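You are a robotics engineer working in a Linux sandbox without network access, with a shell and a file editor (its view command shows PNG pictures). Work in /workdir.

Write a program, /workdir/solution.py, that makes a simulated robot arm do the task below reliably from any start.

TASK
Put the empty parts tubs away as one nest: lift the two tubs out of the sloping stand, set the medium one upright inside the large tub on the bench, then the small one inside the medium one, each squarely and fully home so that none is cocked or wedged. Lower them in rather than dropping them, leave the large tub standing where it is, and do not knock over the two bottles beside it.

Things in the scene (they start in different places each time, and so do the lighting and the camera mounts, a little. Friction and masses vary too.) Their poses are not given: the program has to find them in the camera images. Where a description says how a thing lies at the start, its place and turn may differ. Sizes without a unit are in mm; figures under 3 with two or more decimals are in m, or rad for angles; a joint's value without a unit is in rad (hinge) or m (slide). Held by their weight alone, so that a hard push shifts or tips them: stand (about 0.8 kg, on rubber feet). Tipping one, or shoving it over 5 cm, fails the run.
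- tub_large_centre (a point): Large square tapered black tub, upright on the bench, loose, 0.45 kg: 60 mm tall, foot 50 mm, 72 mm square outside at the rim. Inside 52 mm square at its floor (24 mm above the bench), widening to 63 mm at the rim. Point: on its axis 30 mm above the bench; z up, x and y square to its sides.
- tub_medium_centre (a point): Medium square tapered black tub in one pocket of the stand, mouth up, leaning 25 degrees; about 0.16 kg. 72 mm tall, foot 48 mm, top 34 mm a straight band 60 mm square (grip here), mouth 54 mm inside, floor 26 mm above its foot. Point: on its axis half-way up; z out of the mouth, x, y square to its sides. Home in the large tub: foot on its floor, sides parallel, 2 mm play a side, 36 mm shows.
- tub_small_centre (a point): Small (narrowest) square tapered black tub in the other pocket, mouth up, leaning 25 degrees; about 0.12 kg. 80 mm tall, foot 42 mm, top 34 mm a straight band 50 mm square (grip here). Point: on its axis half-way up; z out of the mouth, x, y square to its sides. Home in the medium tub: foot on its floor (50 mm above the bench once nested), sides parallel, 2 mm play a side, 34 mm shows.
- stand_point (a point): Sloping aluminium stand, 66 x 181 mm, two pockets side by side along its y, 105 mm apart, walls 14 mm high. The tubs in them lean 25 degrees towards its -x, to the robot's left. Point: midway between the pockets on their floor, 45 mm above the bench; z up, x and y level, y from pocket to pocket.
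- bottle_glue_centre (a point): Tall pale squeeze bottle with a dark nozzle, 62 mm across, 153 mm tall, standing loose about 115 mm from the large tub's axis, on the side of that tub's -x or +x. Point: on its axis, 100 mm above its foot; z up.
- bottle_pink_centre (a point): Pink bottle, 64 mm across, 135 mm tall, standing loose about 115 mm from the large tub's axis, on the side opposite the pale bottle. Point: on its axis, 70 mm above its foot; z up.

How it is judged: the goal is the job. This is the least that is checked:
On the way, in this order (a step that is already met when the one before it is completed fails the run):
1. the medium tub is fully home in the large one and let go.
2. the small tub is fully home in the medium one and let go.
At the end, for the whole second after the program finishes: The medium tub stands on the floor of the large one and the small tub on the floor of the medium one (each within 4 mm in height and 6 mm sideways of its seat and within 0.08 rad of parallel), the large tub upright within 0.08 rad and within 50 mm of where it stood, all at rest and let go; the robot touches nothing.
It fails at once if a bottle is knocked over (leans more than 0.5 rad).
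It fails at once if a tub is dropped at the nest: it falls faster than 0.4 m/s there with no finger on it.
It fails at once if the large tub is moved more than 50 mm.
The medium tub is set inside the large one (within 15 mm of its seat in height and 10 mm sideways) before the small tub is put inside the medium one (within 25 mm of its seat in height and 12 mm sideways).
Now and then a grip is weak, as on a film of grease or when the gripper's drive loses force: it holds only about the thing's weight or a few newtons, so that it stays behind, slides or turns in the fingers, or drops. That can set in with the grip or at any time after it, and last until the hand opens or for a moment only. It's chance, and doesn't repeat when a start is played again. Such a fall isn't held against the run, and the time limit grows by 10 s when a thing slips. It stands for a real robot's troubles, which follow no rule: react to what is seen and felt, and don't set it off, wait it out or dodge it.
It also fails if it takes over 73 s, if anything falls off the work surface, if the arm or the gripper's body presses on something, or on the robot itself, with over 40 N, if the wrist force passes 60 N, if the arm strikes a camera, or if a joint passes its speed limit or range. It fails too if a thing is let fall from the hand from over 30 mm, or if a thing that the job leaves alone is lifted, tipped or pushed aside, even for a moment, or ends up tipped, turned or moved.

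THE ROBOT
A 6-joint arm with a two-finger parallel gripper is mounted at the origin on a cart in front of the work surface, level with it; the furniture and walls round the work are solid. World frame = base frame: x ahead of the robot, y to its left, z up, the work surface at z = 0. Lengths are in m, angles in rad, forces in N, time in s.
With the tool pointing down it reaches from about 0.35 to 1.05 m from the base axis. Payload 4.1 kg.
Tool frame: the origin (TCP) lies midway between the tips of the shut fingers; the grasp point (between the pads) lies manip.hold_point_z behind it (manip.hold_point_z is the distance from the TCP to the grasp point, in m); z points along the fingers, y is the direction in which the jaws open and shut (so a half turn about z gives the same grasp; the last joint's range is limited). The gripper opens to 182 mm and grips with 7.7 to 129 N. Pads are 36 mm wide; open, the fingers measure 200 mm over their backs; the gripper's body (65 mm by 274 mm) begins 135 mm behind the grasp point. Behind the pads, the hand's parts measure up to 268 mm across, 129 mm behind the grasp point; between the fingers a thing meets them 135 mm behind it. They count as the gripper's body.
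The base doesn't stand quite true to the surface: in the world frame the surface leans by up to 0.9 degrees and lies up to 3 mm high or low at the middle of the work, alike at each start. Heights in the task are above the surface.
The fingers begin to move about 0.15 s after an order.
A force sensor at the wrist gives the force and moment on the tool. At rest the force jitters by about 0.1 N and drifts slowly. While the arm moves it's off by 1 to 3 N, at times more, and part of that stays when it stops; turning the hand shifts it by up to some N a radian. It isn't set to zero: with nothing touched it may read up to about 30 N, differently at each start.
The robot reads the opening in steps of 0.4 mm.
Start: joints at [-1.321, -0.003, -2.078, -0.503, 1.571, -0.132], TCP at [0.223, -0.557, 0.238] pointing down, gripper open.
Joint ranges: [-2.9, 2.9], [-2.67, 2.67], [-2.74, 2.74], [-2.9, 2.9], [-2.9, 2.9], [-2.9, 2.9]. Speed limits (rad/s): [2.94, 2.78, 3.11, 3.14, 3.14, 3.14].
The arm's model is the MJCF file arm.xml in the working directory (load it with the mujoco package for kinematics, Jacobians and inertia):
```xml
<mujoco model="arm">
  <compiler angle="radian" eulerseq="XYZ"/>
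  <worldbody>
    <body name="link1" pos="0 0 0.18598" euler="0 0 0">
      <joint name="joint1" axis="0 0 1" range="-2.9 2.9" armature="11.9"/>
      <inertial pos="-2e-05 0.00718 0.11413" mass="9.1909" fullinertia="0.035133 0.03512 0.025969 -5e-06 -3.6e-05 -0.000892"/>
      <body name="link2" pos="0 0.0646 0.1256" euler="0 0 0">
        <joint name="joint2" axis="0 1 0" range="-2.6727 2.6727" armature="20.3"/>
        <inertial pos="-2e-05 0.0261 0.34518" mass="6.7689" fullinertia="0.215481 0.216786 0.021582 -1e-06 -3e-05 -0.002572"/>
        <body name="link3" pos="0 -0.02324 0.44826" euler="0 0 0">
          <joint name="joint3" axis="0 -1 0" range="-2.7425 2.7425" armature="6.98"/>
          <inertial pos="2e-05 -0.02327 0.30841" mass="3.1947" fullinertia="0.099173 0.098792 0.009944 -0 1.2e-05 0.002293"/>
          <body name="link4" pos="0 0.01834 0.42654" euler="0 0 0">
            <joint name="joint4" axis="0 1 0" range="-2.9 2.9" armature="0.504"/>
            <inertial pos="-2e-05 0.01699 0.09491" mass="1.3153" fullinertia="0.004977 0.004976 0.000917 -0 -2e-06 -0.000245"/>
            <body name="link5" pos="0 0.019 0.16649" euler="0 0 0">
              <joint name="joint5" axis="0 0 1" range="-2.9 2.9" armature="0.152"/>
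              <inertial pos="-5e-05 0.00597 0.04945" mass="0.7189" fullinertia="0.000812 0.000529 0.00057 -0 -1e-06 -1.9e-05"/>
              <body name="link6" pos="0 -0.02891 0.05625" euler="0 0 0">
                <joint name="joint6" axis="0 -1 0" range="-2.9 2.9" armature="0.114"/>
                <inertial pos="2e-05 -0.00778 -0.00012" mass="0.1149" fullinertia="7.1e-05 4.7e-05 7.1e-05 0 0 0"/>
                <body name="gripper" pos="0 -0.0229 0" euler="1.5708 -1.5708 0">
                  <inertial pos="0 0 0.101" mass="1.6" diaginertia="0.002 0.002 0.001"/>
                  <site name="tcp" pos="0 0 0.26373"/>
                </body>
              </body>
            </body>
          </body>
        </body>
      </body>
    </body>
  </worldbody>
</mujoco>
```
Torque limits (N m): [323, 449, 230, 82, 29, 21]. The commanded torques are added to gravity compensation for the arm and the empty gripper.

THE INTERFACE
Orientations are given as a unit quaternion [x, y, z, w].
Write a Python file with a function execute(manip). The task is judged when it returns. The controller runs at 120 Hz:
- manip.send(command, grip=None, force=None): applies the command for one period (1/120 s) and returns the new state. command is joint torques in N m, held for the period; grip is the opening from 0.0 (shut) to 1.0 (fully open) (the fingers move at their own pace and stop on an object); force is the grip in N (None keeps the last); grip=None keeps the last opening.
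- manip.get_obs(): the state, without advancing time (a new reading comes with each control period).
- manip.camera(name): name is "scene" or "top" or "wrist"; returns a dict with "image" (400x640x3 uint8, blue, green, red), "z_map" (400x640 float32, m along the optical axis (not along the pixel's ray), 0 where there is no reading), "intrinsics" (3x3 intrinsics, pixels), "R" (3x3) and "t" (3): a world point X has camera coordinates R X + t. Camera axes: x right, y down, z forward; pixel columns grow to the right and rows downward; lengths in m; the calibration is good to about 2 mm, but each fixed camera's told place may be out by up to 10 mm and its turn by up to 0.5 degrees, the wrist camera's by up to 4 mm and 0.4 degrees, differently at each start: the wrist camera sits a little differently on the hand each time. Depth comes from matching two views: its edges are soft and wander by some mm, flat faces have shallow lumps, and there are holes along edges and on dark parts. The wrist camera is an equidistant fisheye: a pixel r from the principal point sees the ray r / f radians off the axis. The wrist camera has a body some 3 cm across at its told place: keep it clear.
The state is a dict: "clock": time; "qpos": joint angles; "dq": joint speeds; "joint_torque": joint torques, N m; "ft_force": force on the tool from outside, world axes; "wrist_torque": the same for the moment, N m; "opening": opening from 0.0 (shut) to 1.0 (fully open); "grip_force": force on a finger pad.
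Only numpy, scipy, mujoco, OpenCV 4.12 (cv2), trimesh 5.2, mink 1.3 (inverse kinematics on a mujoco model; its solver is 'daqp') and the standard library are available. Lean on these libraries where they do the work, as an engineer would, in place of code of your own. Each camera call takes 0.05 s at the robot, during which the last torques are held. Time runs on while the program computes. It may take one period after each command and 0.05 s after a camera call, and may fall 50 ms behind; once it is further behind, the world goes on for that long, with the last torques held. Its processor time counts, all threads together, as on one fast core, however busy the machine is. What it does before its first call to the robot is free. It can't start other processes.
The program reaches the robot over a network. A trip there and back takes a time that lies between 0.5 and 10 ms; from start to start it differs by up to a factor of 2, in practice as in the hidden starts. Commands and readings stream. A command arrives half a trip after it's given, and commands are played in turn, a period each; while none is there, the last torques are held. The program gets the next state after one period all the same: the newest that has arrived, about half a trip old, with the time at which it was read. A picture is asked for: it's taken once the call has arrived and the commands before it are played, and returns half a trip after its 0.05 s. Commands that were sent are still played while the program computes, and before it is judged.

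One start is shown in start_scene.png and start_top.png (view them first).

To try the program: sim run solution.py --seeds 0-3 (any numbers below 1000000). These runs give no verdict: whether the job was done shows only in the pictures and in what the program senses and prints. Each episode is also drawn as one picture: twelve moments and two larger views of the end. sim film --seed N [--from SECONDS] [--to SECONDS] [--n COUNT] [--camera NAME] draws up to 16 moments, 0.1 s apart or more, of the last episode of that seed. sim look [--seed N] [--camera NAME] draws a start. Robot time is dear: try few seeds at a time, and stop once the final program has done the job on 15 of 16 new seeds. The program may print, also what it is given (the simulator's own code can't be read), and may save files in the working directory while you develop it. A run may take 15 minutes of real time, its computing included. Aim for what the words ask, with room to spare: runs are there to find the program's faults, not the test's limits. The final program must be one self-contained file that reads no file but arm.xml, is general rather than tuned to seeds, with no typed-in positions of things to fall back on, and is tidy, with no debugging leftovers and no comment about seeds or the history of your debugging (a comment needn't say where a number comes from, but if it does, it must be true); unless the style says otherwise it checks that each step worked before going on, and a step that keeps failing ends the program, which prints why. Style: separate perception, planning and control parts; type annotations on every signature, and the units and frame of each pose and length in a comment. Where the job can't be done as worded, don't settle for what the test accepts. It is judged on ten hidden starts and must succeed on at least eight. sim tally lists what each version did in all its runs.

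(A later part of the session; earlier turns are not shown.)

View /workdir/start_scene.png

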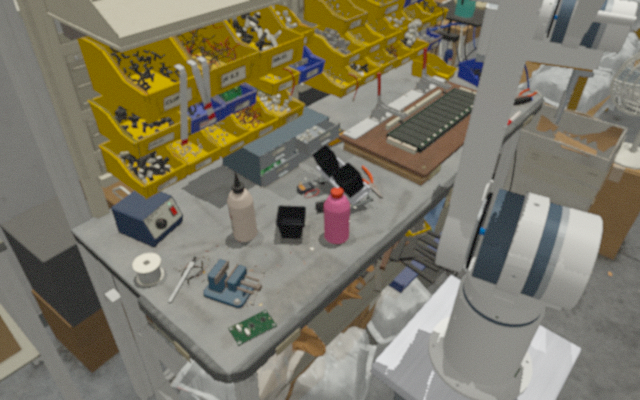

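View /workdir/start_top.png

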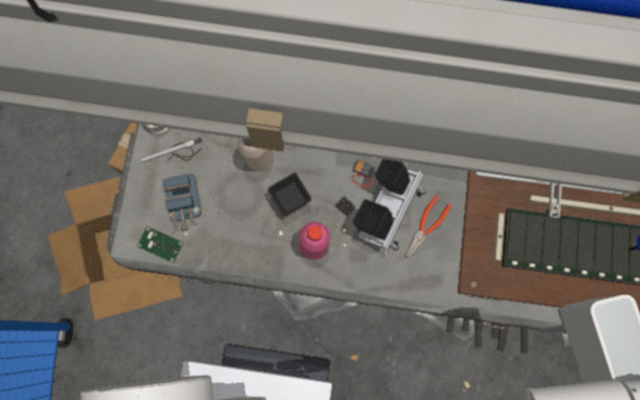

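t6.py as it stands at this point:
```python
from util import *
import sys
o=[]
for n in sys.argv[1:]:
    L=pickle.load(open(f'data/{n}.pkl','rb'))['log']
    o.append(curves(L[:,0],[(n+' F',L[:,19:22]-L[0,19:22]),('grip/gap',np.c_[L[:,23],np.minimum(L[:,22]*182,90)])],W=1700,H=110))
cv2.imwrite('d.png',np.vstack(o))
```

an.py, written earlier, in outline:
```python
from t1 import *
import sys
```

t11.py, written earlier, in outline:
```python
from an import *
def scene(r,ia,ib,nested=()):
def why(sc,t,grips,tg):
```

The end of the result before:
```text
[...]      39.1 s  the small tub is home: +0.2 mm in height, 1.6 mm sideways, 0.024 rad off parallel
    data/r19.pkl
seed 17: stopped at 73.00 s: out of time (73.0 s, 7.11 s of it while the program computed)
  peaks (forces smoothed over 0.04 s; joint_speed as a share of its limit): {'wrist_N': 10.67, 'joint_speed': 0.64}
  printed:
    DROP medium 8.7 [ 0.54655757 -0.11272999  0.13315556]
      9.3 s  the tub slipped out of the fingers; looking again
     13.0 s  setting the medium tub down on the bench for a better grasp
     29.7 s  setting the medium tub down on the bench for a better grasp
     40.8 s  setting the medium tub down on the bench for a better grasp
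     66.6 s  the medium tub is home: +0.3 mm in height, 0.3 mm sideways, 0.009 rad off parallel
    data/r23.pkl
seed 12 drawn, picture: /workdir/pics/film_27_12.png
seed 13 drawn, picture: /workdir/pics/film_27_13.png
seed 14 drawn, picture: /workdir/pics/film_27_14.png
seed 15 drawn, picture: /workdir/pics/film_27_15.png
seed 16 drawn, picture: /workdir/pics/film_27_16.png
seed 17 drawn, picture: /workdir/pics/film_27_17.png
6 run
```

```bash
cd /workdir; python t6.py r20 r21 r22 r23 r16; sim film --seed 12 --from 7.6 --to 9.4 --n 12; sim film --seed 14 --from 10.7 --to 12.5 --n 12; sim film --seed 13 --from 25 --to 60 --n 16; sim film --seed 17 --from 12 --to 56 --n 16
```

View /workdir/d.png

View /workdir/pics/film_27_12.png

View /workdir/pics/film_27_14.png

```text
picture: /workdir/pics/part_0_12.png
picture: /workdir/pics/part_1_14.png
picture: /workdir/pics/part_2_13.png
picture: /workdir/pics/part_3_17.png
Traceback (most recent call last):
  File "/workdir/t6.py", line 5, in <module>
    L=pickle.load(open(f'data/{n}.pkl','rb'))['log']
      ~~~~~~~~~~~^^^^^^^^^^^^^^^^^^^^^^^^^^^^
EOFError: Ran out of input
```

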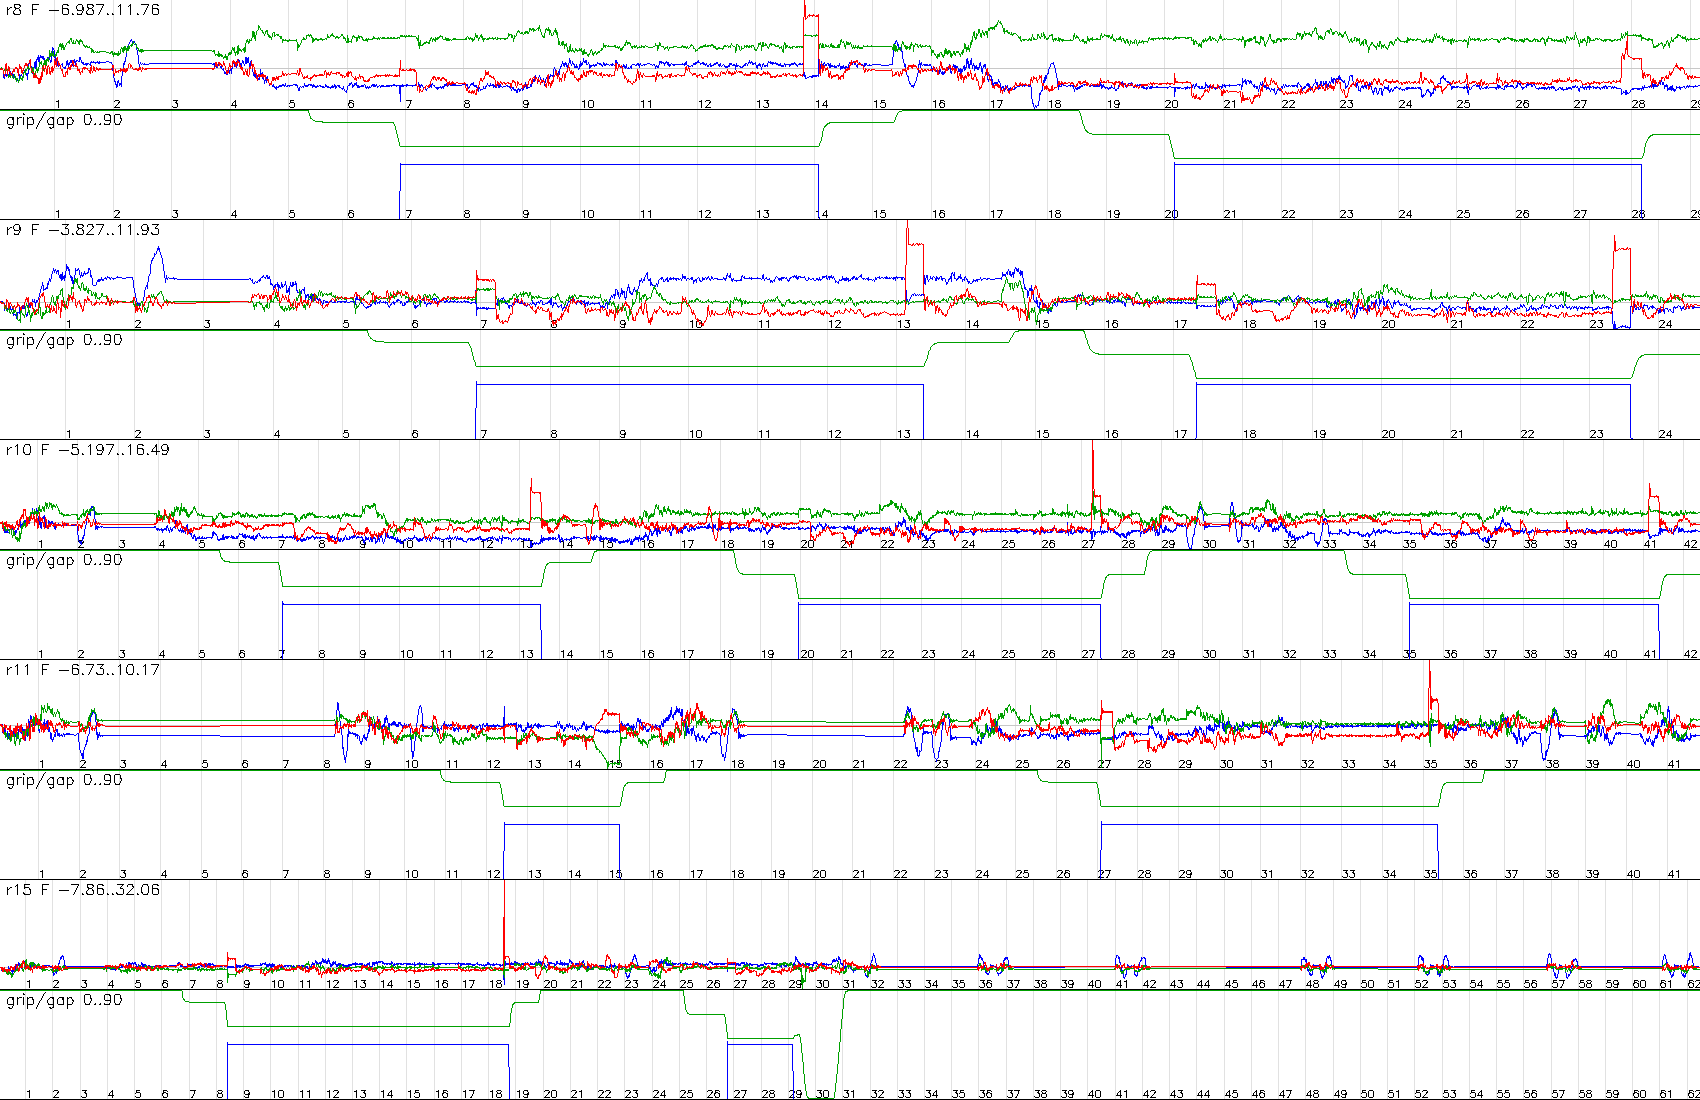

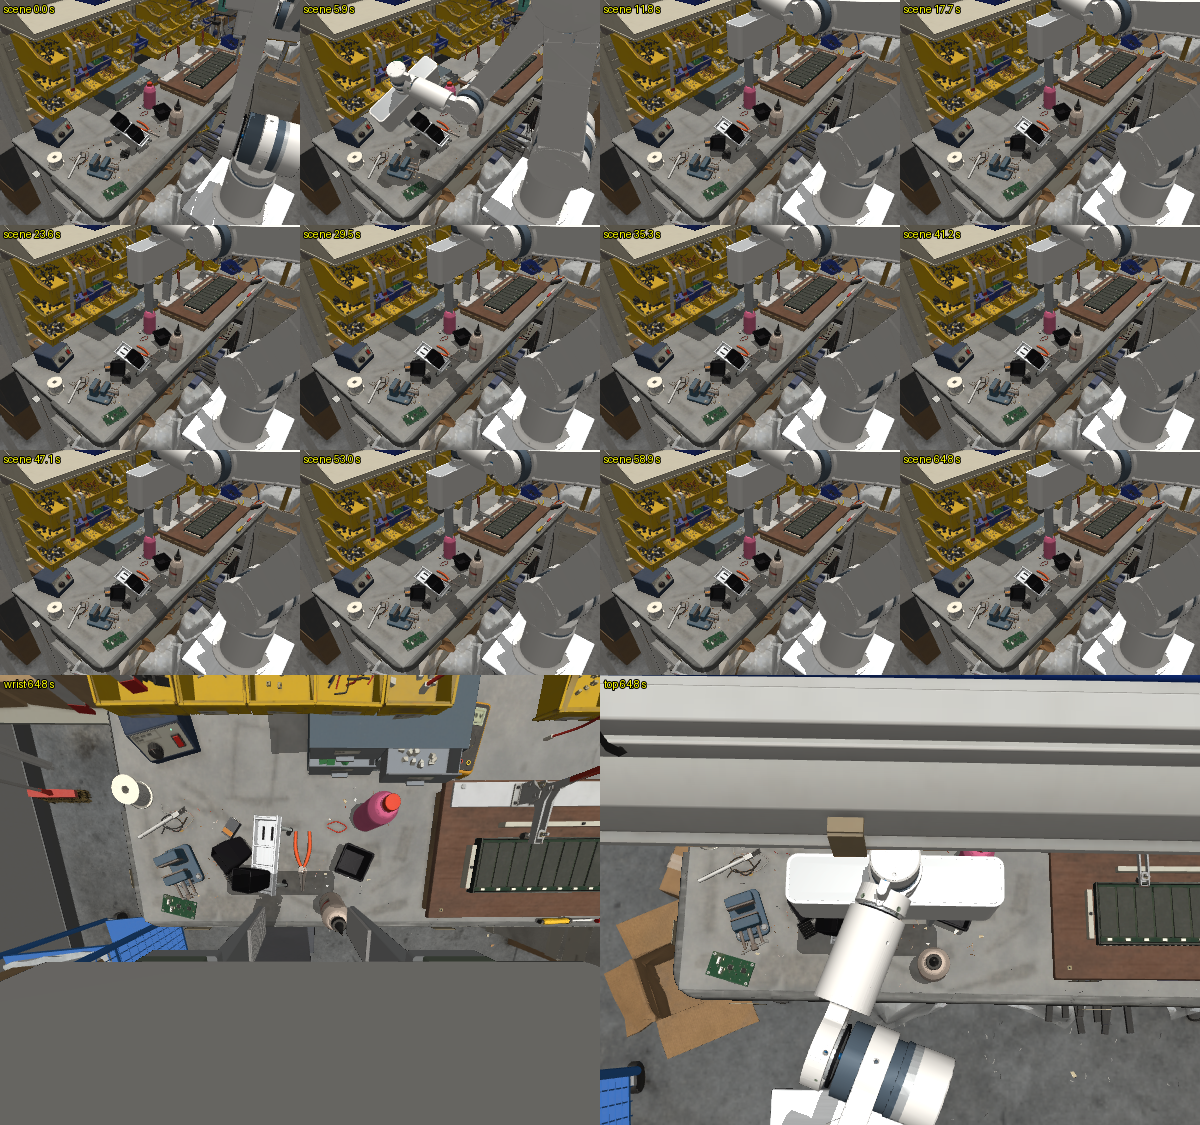

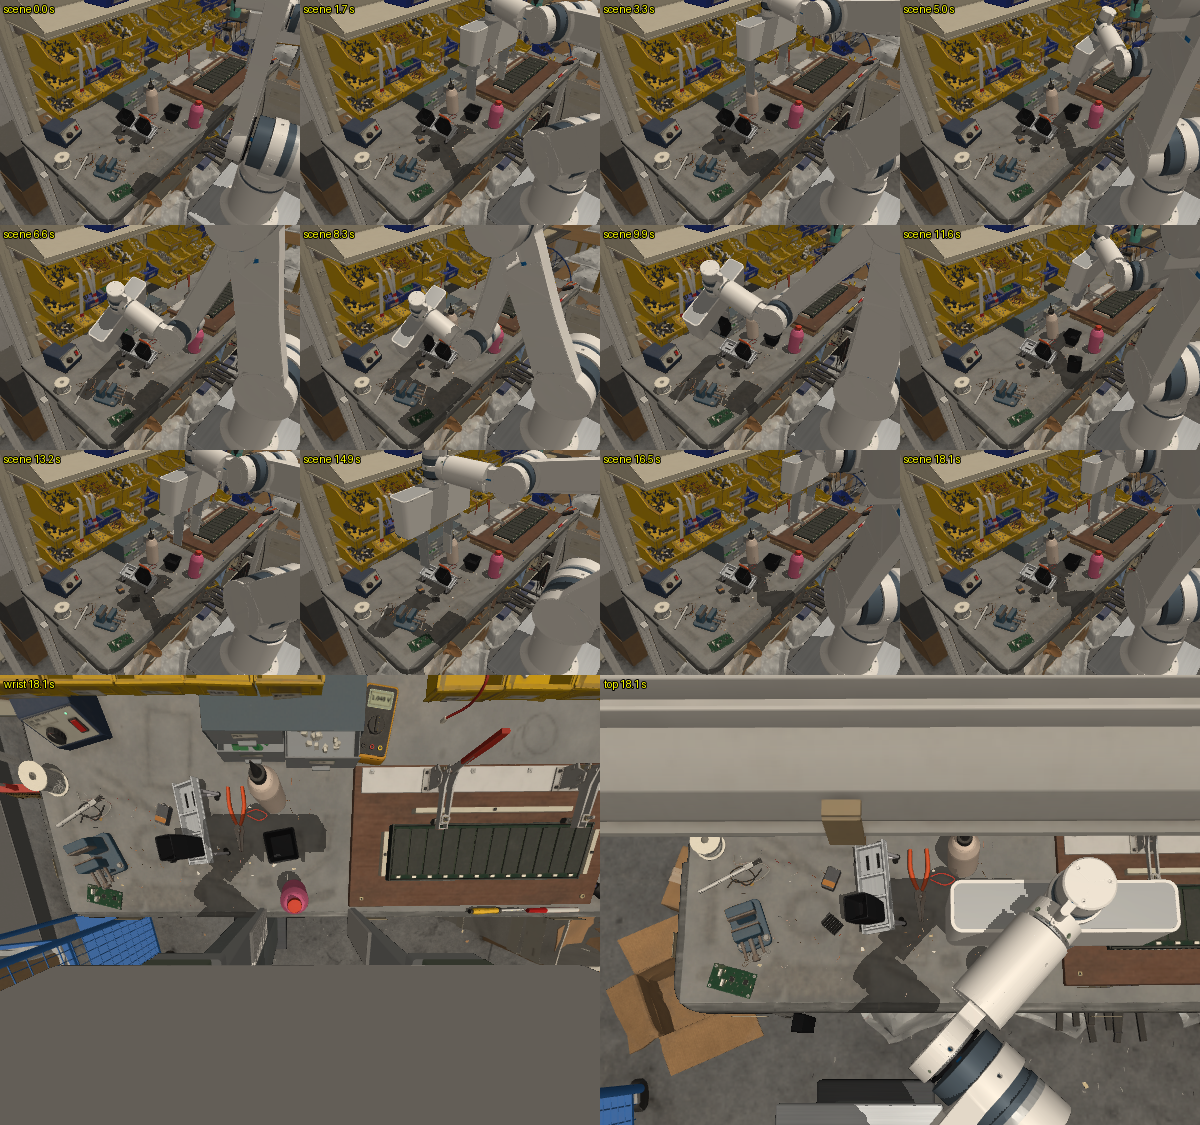

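```bash
cd /workdir; python - <<'E'
from an import *
o=[]
for n,a,b in(('r20',7,10),('r21',7,10),('r21',56,73)):
    L=load(n)['log'];L=L[(L[:,0]>a)&(L[:,0]<b)]
    o.append(curves(L[:,0],[(n+' F',L[:,19:22]-L[0,19:22]),('grip/gap',np.c_[L[:,23],np.minimum(L[:,22]*182,90)]),('z',np.array([K.tool_pose(l[1:7])[2,3] for l in L]))],W=1500,H=110))
cv2.imwrite('d.png',np.vstack(o))
E
python an.py r21 | cut -c1-170 | tail -32; python an.py r16 | cut -c1-170; python an.py r17 | cut -c1-170 | tail -8
```

View /workdir/d.png

View /workdir/pics/part_0_12.png

View /workdir/pics/part_2_13.png

View /workdir/pics/part_3_17.png

```text
7 t11.8 small 0.96 [ 0.5243 -0.2116  0.0409] [0.0536 0.4152 0.9081] yaw 84.1 hand [0.0744 0.1316 0.2592] [ 0.0536 -0.4152 -0.9082]
7 t11.8 large 0.97 [0.5279 0.006  0.0002] [ 0.0175 -0.0039  0.9998] yaw 7.1 hand [ 0.0781 -0.086   0.2998] [ 0.0174  0.0039 -0.9998]
8 t13.6 medium 0.98 [ 0.4218 -0.2049  0.0452] [0.0628 0.4212 0.9048] yaw 84.0 hand [-0.0004  0.0023  0.1055] [ 0.0006  0.009  -1.    ]
9 t16.4 medium 0.98 [ 0.4238 -0.1898  0.0768] [0.064  0.4317 0.8997] yaw 84.0 hand [0.0001 0.0001 0.0459] [ 0.0125  0.0001 -0.9999]
10 t18.5 medium 0.97 [0.5295 0.0059 0.0903] [ 0.0007 -0.0055  1.    ] yaw 7.1 hand [0.0012 0.     0.0459] [-0.0042 -0.     -1.    ]
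10 t18.5 large 0.99 [0.5294 0.0057 0.0006] [ 0.0175 -0.0039  0.9998] yaw 7.0 hand [0.0015 0.0007 0.1355] [ 0.0127  0.0004 -0.9999]
11 t21.1 medium 0.97 [0.5299 0.0057 0.0247] [ 0.029  -0.0035  0.9996] yaw 7.0 hand [0.0007 0.     0.0458] [ 0.0085  0.     -1.    ]
12 t22.2 medium 0.96 [0.5298 0.0058 0.0246] [ 0.0152 -0.0065  0.9999] yaw 6.9 hand [0.0008 0.0001 0.1057] [-0.0058  0.0013 -1.    ]
12 t22.2 large 0.98 [0.5297 0.0056 0.0003] [ 0.0175 -0.0039  0.9998] yaw 7.0 hand [0.0011 0.0004 0.13  ] [-0.0032 -0.001  -1.    ]
13 t23.2 small 0.96 [ 0.523  -0.2107  0.042 ] [0.0872 0.4082 0.9087] yaw 83.4 hand [-0.0016 -0.0001  0.1129] [ 0.0344  0.0031 -0.9994]
14 t26.1 small 0.94 [ 0.5257 -0.1963  0.0733] [0.0807 0.4084 0.9092] yaw 83.6 hand [0.0008 0.0001 0.0543] [-0.0066  0.     -1.    ]
16 t30.3 small 0.91 [ 0.5119 -0.0668  0.0206] [-0.7637 -0.6385  0.0947] yaw 35.7 hand [ 0.062  -0.0131  0.2794] [-0.7638  0.6384 -0.0948]
16 t30.3 large 0.94 [ 0.5279  0.0059 -0.0001] [ 0.0175 -0.0039  0.9998] yaw 7.1 hand [ 0.0781 -0.0858  0.3001] [ 0.0175  0.0037 -0.9998]
17 t39.7 small 1.00 [ 0.5131 -0.0688  0.0201] [-0.7639 -0.6362  0.1081] yaw 36.5 hand [0.0587 0.0022 0.082 ] [-0.9351 -0.0016 -0.3544]
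18 t42.5 small 0.94 [ 0.5132 -0.0687  0.0557] [-0.764  -0.6365  0.1056] yaw 36.4 hand [0.0595 0.0001 0.0209] [-0.9405  0.0001 -0.3397]
19 t45.6 small 1.00 [ 0.6404 -0.3197  0.083 ] [-0.9947 -0.0011  0.1032] yaw 87.5 hand [0.0595 0.0002 0.0209] [-0.9408  0.0001 -0.3389]
20 t49.1 small 1.00 [ 0.6405 -0.3194  0.0185] [-0.9936 -0.0058  0.1132] yaw 0.3 hand [ 0.0602 -0.0009  0.0813] [-0.9378  0.0055 -0.3471]
21 t51.7 small 0.98 [ 0.6388 -0.3193  0.0173] [-0.9943 -0.0038  0.1062] yaw 89.3 hand [ 0.0381 -0.0002  0.1108] [-0.6214 -0.0018 -0.7835]
22 t54.5 small 0.99 [ 0.6401 -0.3195  0.0518] [-0.9924 -0.0041  0.1227] yaw 89.4 hand [0.0406 0.0002 0.0525] [-0.6023  0.0001 -0.7983]
23 t59.6 small 0.98 [0.5281 0.0074 0.1152] [ 0.0193 -0.0184  0.9996] yaw 6.9 hand [0.0415 0.0002 0.0524] [-0.6125  0.0001 -0.7905]
23 t59.6 large 0.86 [0.5306 0.0042 0.0001] [ 0.0175 -0.0039  0.9998] yaw 7.0 hand [0.1072 0.0042 0.1469] [-0.6008  0.0001 -0.7994]
24 t60.1 small 0.98 [0.531  0.0045 0.1158] [ 0.0198 -0.0078  0.9998] yaw 7.0 hand [0.0416 0.0002 0.0523] [-0.6145  0.0001 -0.7889]
24 t60.1 large 0.87 [ 0.5307  0.0041 -0.0002] [ 0.0175 -0.0039  0.9998] yaw 7.1 hand [0.1117 0.002  0.1447] [-0.6112 -0.0017 -0.7915]
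25 t62.8 small 0.85 [0.5302 0.0177 0.0566] [ 0.0413 -0.2118  0.9764] yaw 6.7 hand [0.0484 0.0002 0.0387] [-0.7659  0.0002 -0.6429]
26 t64.2 small 0.99 [0.5309 0.0049 0.1151] [ 0.0183 -0.005   0.9998] yaw 6.9 hand [0.0415 0.0002 0.0524] [-0.6124  0.0002 -0.7905]
26 t64.2 large 0.89 [ 0.5307  0.0042 -0.0001] [ 0.0175 -0.0039  0.9998] yaw 7.1 hand [0.1109 0.0019 0.1445] [-0.6114 -0.0004 -0.7913]
27 t66.9 small 0.83 [0.5302 0.0181 0.0562] [ 0.0411 -0.2128  0.9762] yaw 6.8 hand [0.0486 0.0002 0.0391] [-0.765   0.0003 -0.644 ]
28 t68.3 small 0.98 [0.5307 0.0045 0.1154] [ 0.0193 -0.0077  0.9998] yaw 7.0 hand [0.0417 0.0003 0.0522] [-0.6156  0.0003 -0.788 ]
28 t68.3 large 0.88 [ 0.5307  0.0041 -0.0002] [ 0.0175 -0.0039  0.9998] yaw 7.1 hand [0.1116 0.0023 0.1443] [-0.6124 -0.001  -0.7905]
29 t71.0 small 0.84 [0.53   0.018  0.0566] [ 0.0431 -0.2228  0.9739] yaw 6.7 hand [0.0487 0.0003 0.0384] [-0.7739  0.0003 -0.6333]
31 t77.1 small 0.96 [0.5287 0.004  0.0502] [0.0234 0.0088 0.9997] yaw 7.1 hand [ 0.0789 -0.084   0.2498] [ 0.0232 -0.0087 -0.9997]
31 t77.1 large 0.90 [ 0.5279  0.0059 -0.0002] [ 0.0175 -0.0039  0.9998] yaw 7.1 hand [ 0.0781 -0.086   0.3002] [ 0.0174  0.004  -0.9998]
4 t2.6 large 0.84 [ 0.5024 -0.1977 -0.0003] [ 0.0594 -0.0389  0.9975] yaw 14.8 hand [0.0526 0.1177 0.3003] [ 0.0593  0.0389 -0.9975]
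4 t2.6 medium 0.92 [ 0.5987 -0.0027  0.0423] [0.128  0.4597 0.8788] yaw 75.1 hand [ 0.1489 -0.0773  0.2577] [ 0.128  -0.4597 -0.8788]
4 t2.6 small 0.78 [0.4981 0.0326 0.0473] [0.1625 0.4021 0.901 ] yaw 74.5 hand [ 0.0482 -0.1126  0.2527] [ 0.1625 -0.4021 -0.901 ]
5 t4.5 small 0.93 [0.5008 0.0316 0.0398] [0.1061 0.3863 0.9163] yaw 75.5 hand [0.0805 0.0883 0.2604] [ 0.1065 -0.3863 -0.9162]
6 t6.4 large 0.86 [ 0.5058 -0.1979 -0.0015] [0.0144 0.0001 0.9999] yaw 15.2 hand [-0.0644 -0.0023  0.1895] [ 0.438   0.0002 -0.899 ]
7 t7.5 medium 0.87 [0.6003 0.0017 0.0406] [0.115  0.3932 0.9122] yaw 75.5 hand [-0.0229 -0.0051  0.108 ] [ 0.4405  0.0756 -0.8946]
8 t10.3 medium 0.92 [0.6051 0.0191 0.0702] [0.1156 0.3893 0.9138] yaw 75.5 hand [-0.0233 -0.0001  0.0488] [ 0.4386 -0.0001 -0.8987]
9 t13.9 medium 1.00 [ 0.506  -0.1977  0.0886] [ 0.015  -0.0019  0.9999] yaw 15.2 hand [-0.0234 -0.0001  0.0487] [ 0.44   -0.0002 -0.898 ]
9 t13.9 large 0.74 [ 0.5092 -0.1953 -0.0014] [0.0144 0.0001 0.9999] yaw 18.2 hand [-0.0639 -0.0051  0.129 ] [ 0.4382 -0.0001 -0.8989]
10 t16.6 medium 0.99 [ 0.5069 -0.1979  0.0227] [ 0.0136 -0.0056  0.9999] yaw 15.2 hand [-0.0236 -0.0001  0.048 ] [ 0.4458 -0.0003 -0.8951]
11 t17.8 medium 0.98 [ 0.5071 -0.1976  0.0227] [ 0.0071 -0.0045  1.    ] yaw 15.8 hand [-0.0234 -0.0007  0.1077] [ 0.4429  0.0062 -0.8966]
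11 t17.8 large 0.53 [ 0.5045 -0.1921 -0.0016] [0.0144 0.0001 0.9999] yaw 14.8 hand [-0.0394  0.0001  0.1269] [ 0.4406 -0.0021 -0.8977]
12 t19.0 large 0.92 [ 0.5061 -0.198  -0.0008] [0.0144 0.0001 0.9999] yaw 14.9 hand [-0.0295 -0.0005  0.2297] [ 0.1735 -0.     -0.9848]
13 t20.1 small 0.90 [0.5003 0.0307 0.0412] [0.1196 0.412  0.9033] yaw 75.3 hand [-0.0101  0.0014  0.1154] [ 0.1801 -0.0312 -0.9831]
14 t22.9 small 0.90 [0.5043 0.0437 0.0734] [0.1216 0.4127 0.9027] yaw 75.2 hand [-0.0098 -0.      0.0563] [ 0.1758 -0.0001 -0.9844]
15 t25.5 small 0.99 [ 0.5076 -0.1977  0.1152] [ 0.0156 -0.002   0.9999] yaw 15.5 hand [-0.01   -0.0001  0.0562] [ 0.1781 -0.0002 -0.984 ]
15 t25.5 large 1.00 [ 0.5059 -0.1981 -0.0009] [0.0144 0.0001 0.9999] yaw 15.3 hand [-0.03    0.      0.1705] [ 0.1758  0.0004 -0.9844]
16 t28.1 small 0.90 [ 0.5078 -0.1977  0.0493] [ 0.0138 -0.0025  0.9999] yaw 15.9 hand [-0.0101 -0.0001  0.0562] [ 0.1807 -0.0002 -0.9835]
17 t29.3 small 0.95 [ 0.5082 -0.198   0.0491] [0.0077 0.0064 0.9999] yaw 18.8 hand [-0.0092 -0.      0.1162] [ 0.1691  0.0024 -0.9856]
17 t29.3 large 0.93 [ 0.506  -0.1984 -0.0011] [0.0144 0.0001 0.9999] yaw 15.1 hand [-0.0181  0.0016  0.1656] [ 0.1769 -0.0023 -0.9842]
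10 t14.9 large 1.00 [ 0.4787 -0.2053 -0.0007] [0.0069 0.0001 1.    ] yaw 36.4 hand [-0.055  -0.0002  0.2265] [ 0.3086 -0.     -0.9512]
11 t16.0 small 0.96 [ 0.6126 -0.0412  0.0401] [-0.0676  0.4097  0.9097] yaw 7.4 hand [-0.0172 -0.0002  0.1165] [ 0.282  -0.0027 -0.9594]
12 t18.8 small 1.00 [ 0.61   -0.0268  0.0716] [-0.0537  0.4107  0.9102] yaw 7.1 hand [-0.0194  0.      0.0564] [ 0.3221  0.     -0.9467]
13 t21.3 small 1.00 [ 0.4791 -0.2049  0.1154] [ 0.0149 -0.0104  0.9998] yaw 36.4 hand [-0.0204  0.      0.0562] [ 0.335   0.     -0.9422]
13 t21.3 large 0.00 [ 0.4777 -0.204  -0.0008] [0.0069 0.0001 1.    ] yaw 35.7 hand [-0.0589 -0.0001  0.1658] [ 0.3225  0.0002 -0.9466]
14 t24.0 small 1.00 [ 0.4806 -0.2061  0.0494] [ 0.0057 -0.001   1.    ] yaw 36.4 hand [-0.0201  0.      0.0562] [ 0.3372  0.     -0.9414]
15 t25.1 small 1.00 [ 0.4813 -0.2074  0.0492] [0.0026 0.0173 0.9998] yaw 37.4 hand [-0.0186  0.0001  0.1167] [ 0.3212 -0.0083 -0.947 ]
15 t25.1 large 1.00 [ 0.4783 -0.2047 -0.0008] [0.0069 0.0001 1.    ] yaw 35.9 hand [-0.0389  0.0007  0.1625] [ 0.3366 -0.0016 -0.9416]
```

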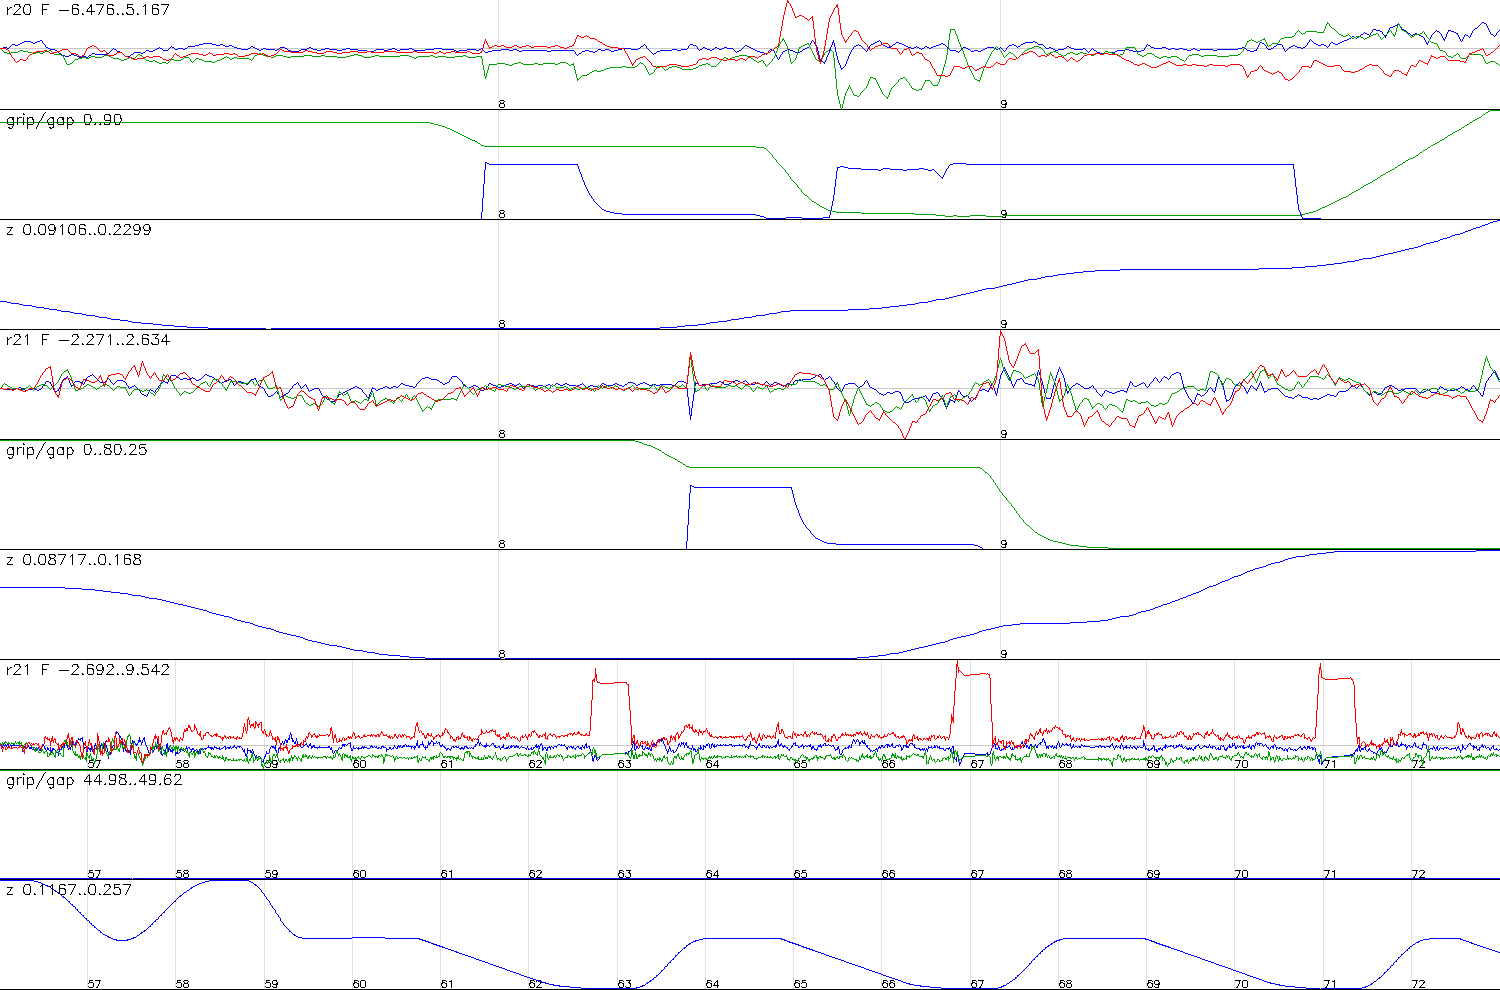

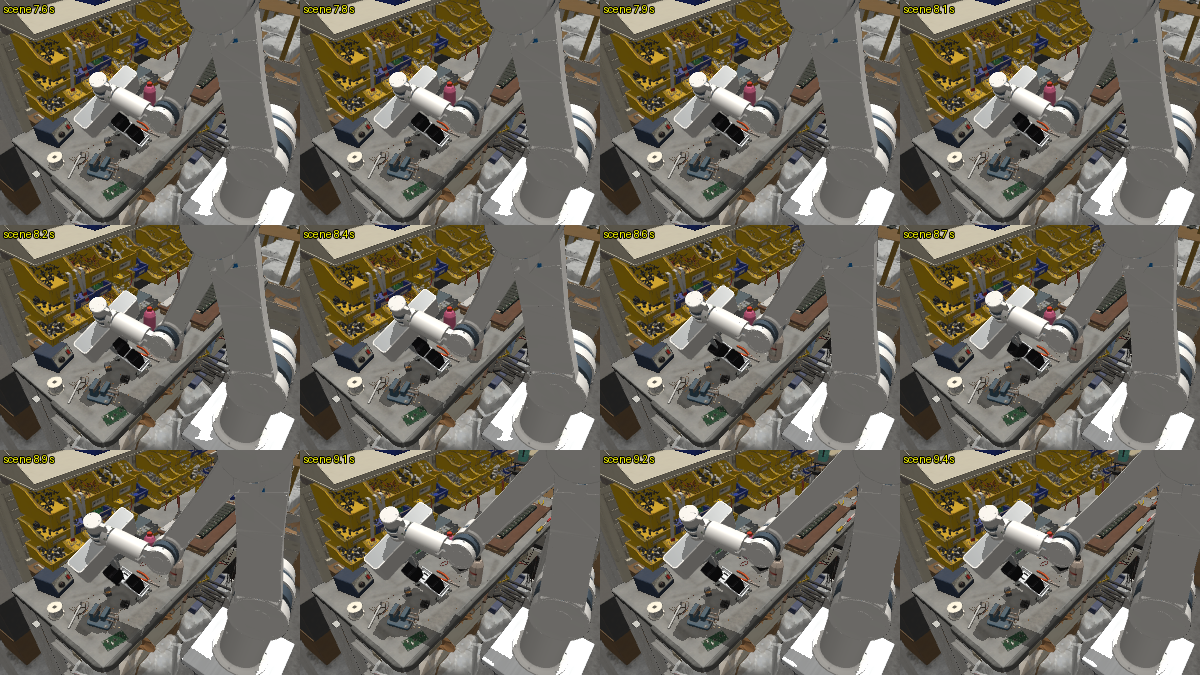

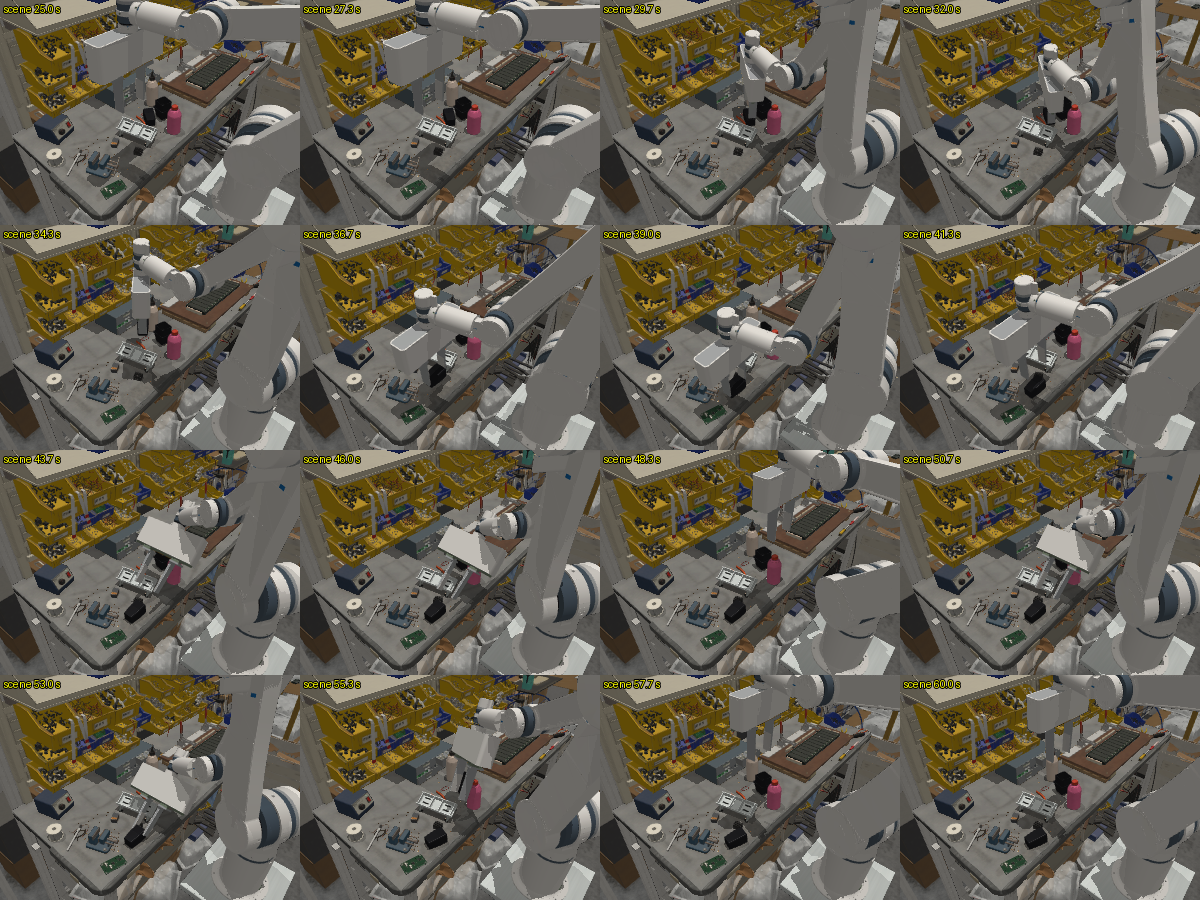

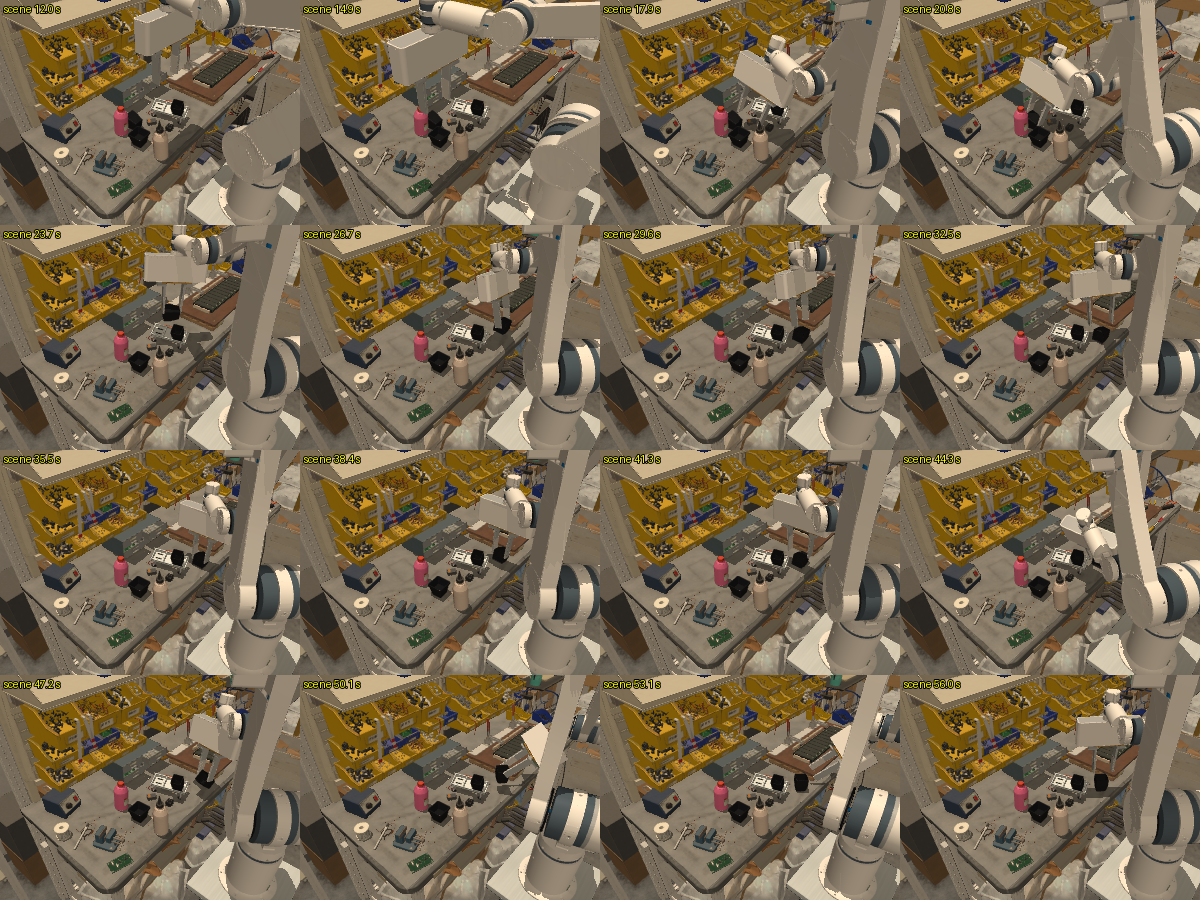

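```bash
cd /workdir; export OMP_NUM_THREADS=1 OPENBLAS_NUM_THREADS=1; python an.py r17 >/dev/null; cat > t13.py <<'E'
from t11 import *
import cProfile,pstats
d,sc=scene('r21',15,16);q0=K.solve(S.LOOKOUTS[1])
cProfile.run('G=S.Planner(K,sc,S.SMALL).grasp(S.SMALL,q0)','prof');print(G[0].target,G[0].in_hand);pstats.Stats('prof').sort_stats('cumtime').print_stats(14)
d,sc=scene('r20',8,9);print(sc.tubs[S.MEDIUM],[s[:2,3] for s in S.Planner(K,sc,S.MEDIUM)._free_spots()]);why(sc,S.MEDIUM,S.turning_grips(S.MEDIUM),None)
E
python t13.py | cut -c1-150
```

View /workdir/b.png

```text
[[-0.1034 -0.     -0.9946  0.6403]
 [ 0.0038 -1.     -0.0004 -0.32  ]
 [-0.9946 -0.0038  0.1034  0.0171]
 [ 0.      0.      0.      1.    ]] [[-0.342   0.     -0.9397  0.0591]
 [ 0.      1.      0.      0.    ]
 [ 0.9397  0.     -0.342   0.0215]
 [ 0.      0.      0.      1.    ]]
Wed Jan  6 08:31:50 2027    prof

         4768667 function calls (4768324 primitive calls) in 9.527 seconds

   Ordered by: cumulative time
   List reduced from 218 to 14 due to restriction <14>

   ncalls  tottime  percall  cumtime  percall filename:lineno(function)
     1926    1.552    0.001    4.960    0.003 /workdir/solution.py:788(clearance)
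     1482    0.058    0.000    2.540    0.002 /workdir/solution.py:685(line)
     9739    0.119    0.000    2.285    0.000 /workdir/solution.py:668(solve)
    52750    0.143    0.000    0.314    0.000 /workdir/solution.py:656(tool_pose)


Traceback (most recent call last):
  File "/workdir/t13.py", line 5, in <module>
    d,sc=scene('r20',8,9);print(sc.tubs[S.MEDIUM],[s[:2,3] for s in S.Planner(K,sc,S.MEDIUM)._free_spots()]);why(sc,S.MEDIUM,S.turning_grips(S.MEDIUM),None)
         ~~~~~^^^^^^^^^^^
  File "/workdir/t11.py", line 5, in scene
    T[S.LARGE]=fb.refine_large(T[S.LARGE],S.without(T,S.LARGE)).pose
                               ~^^^^^^^^^
KeyError: Tub(name='large', height=0.06, foot=0.05, top=0.072, band=0.006, mouth=0.063, mouth_band=0.001, floor_width=0.052, floor=0.024)
```

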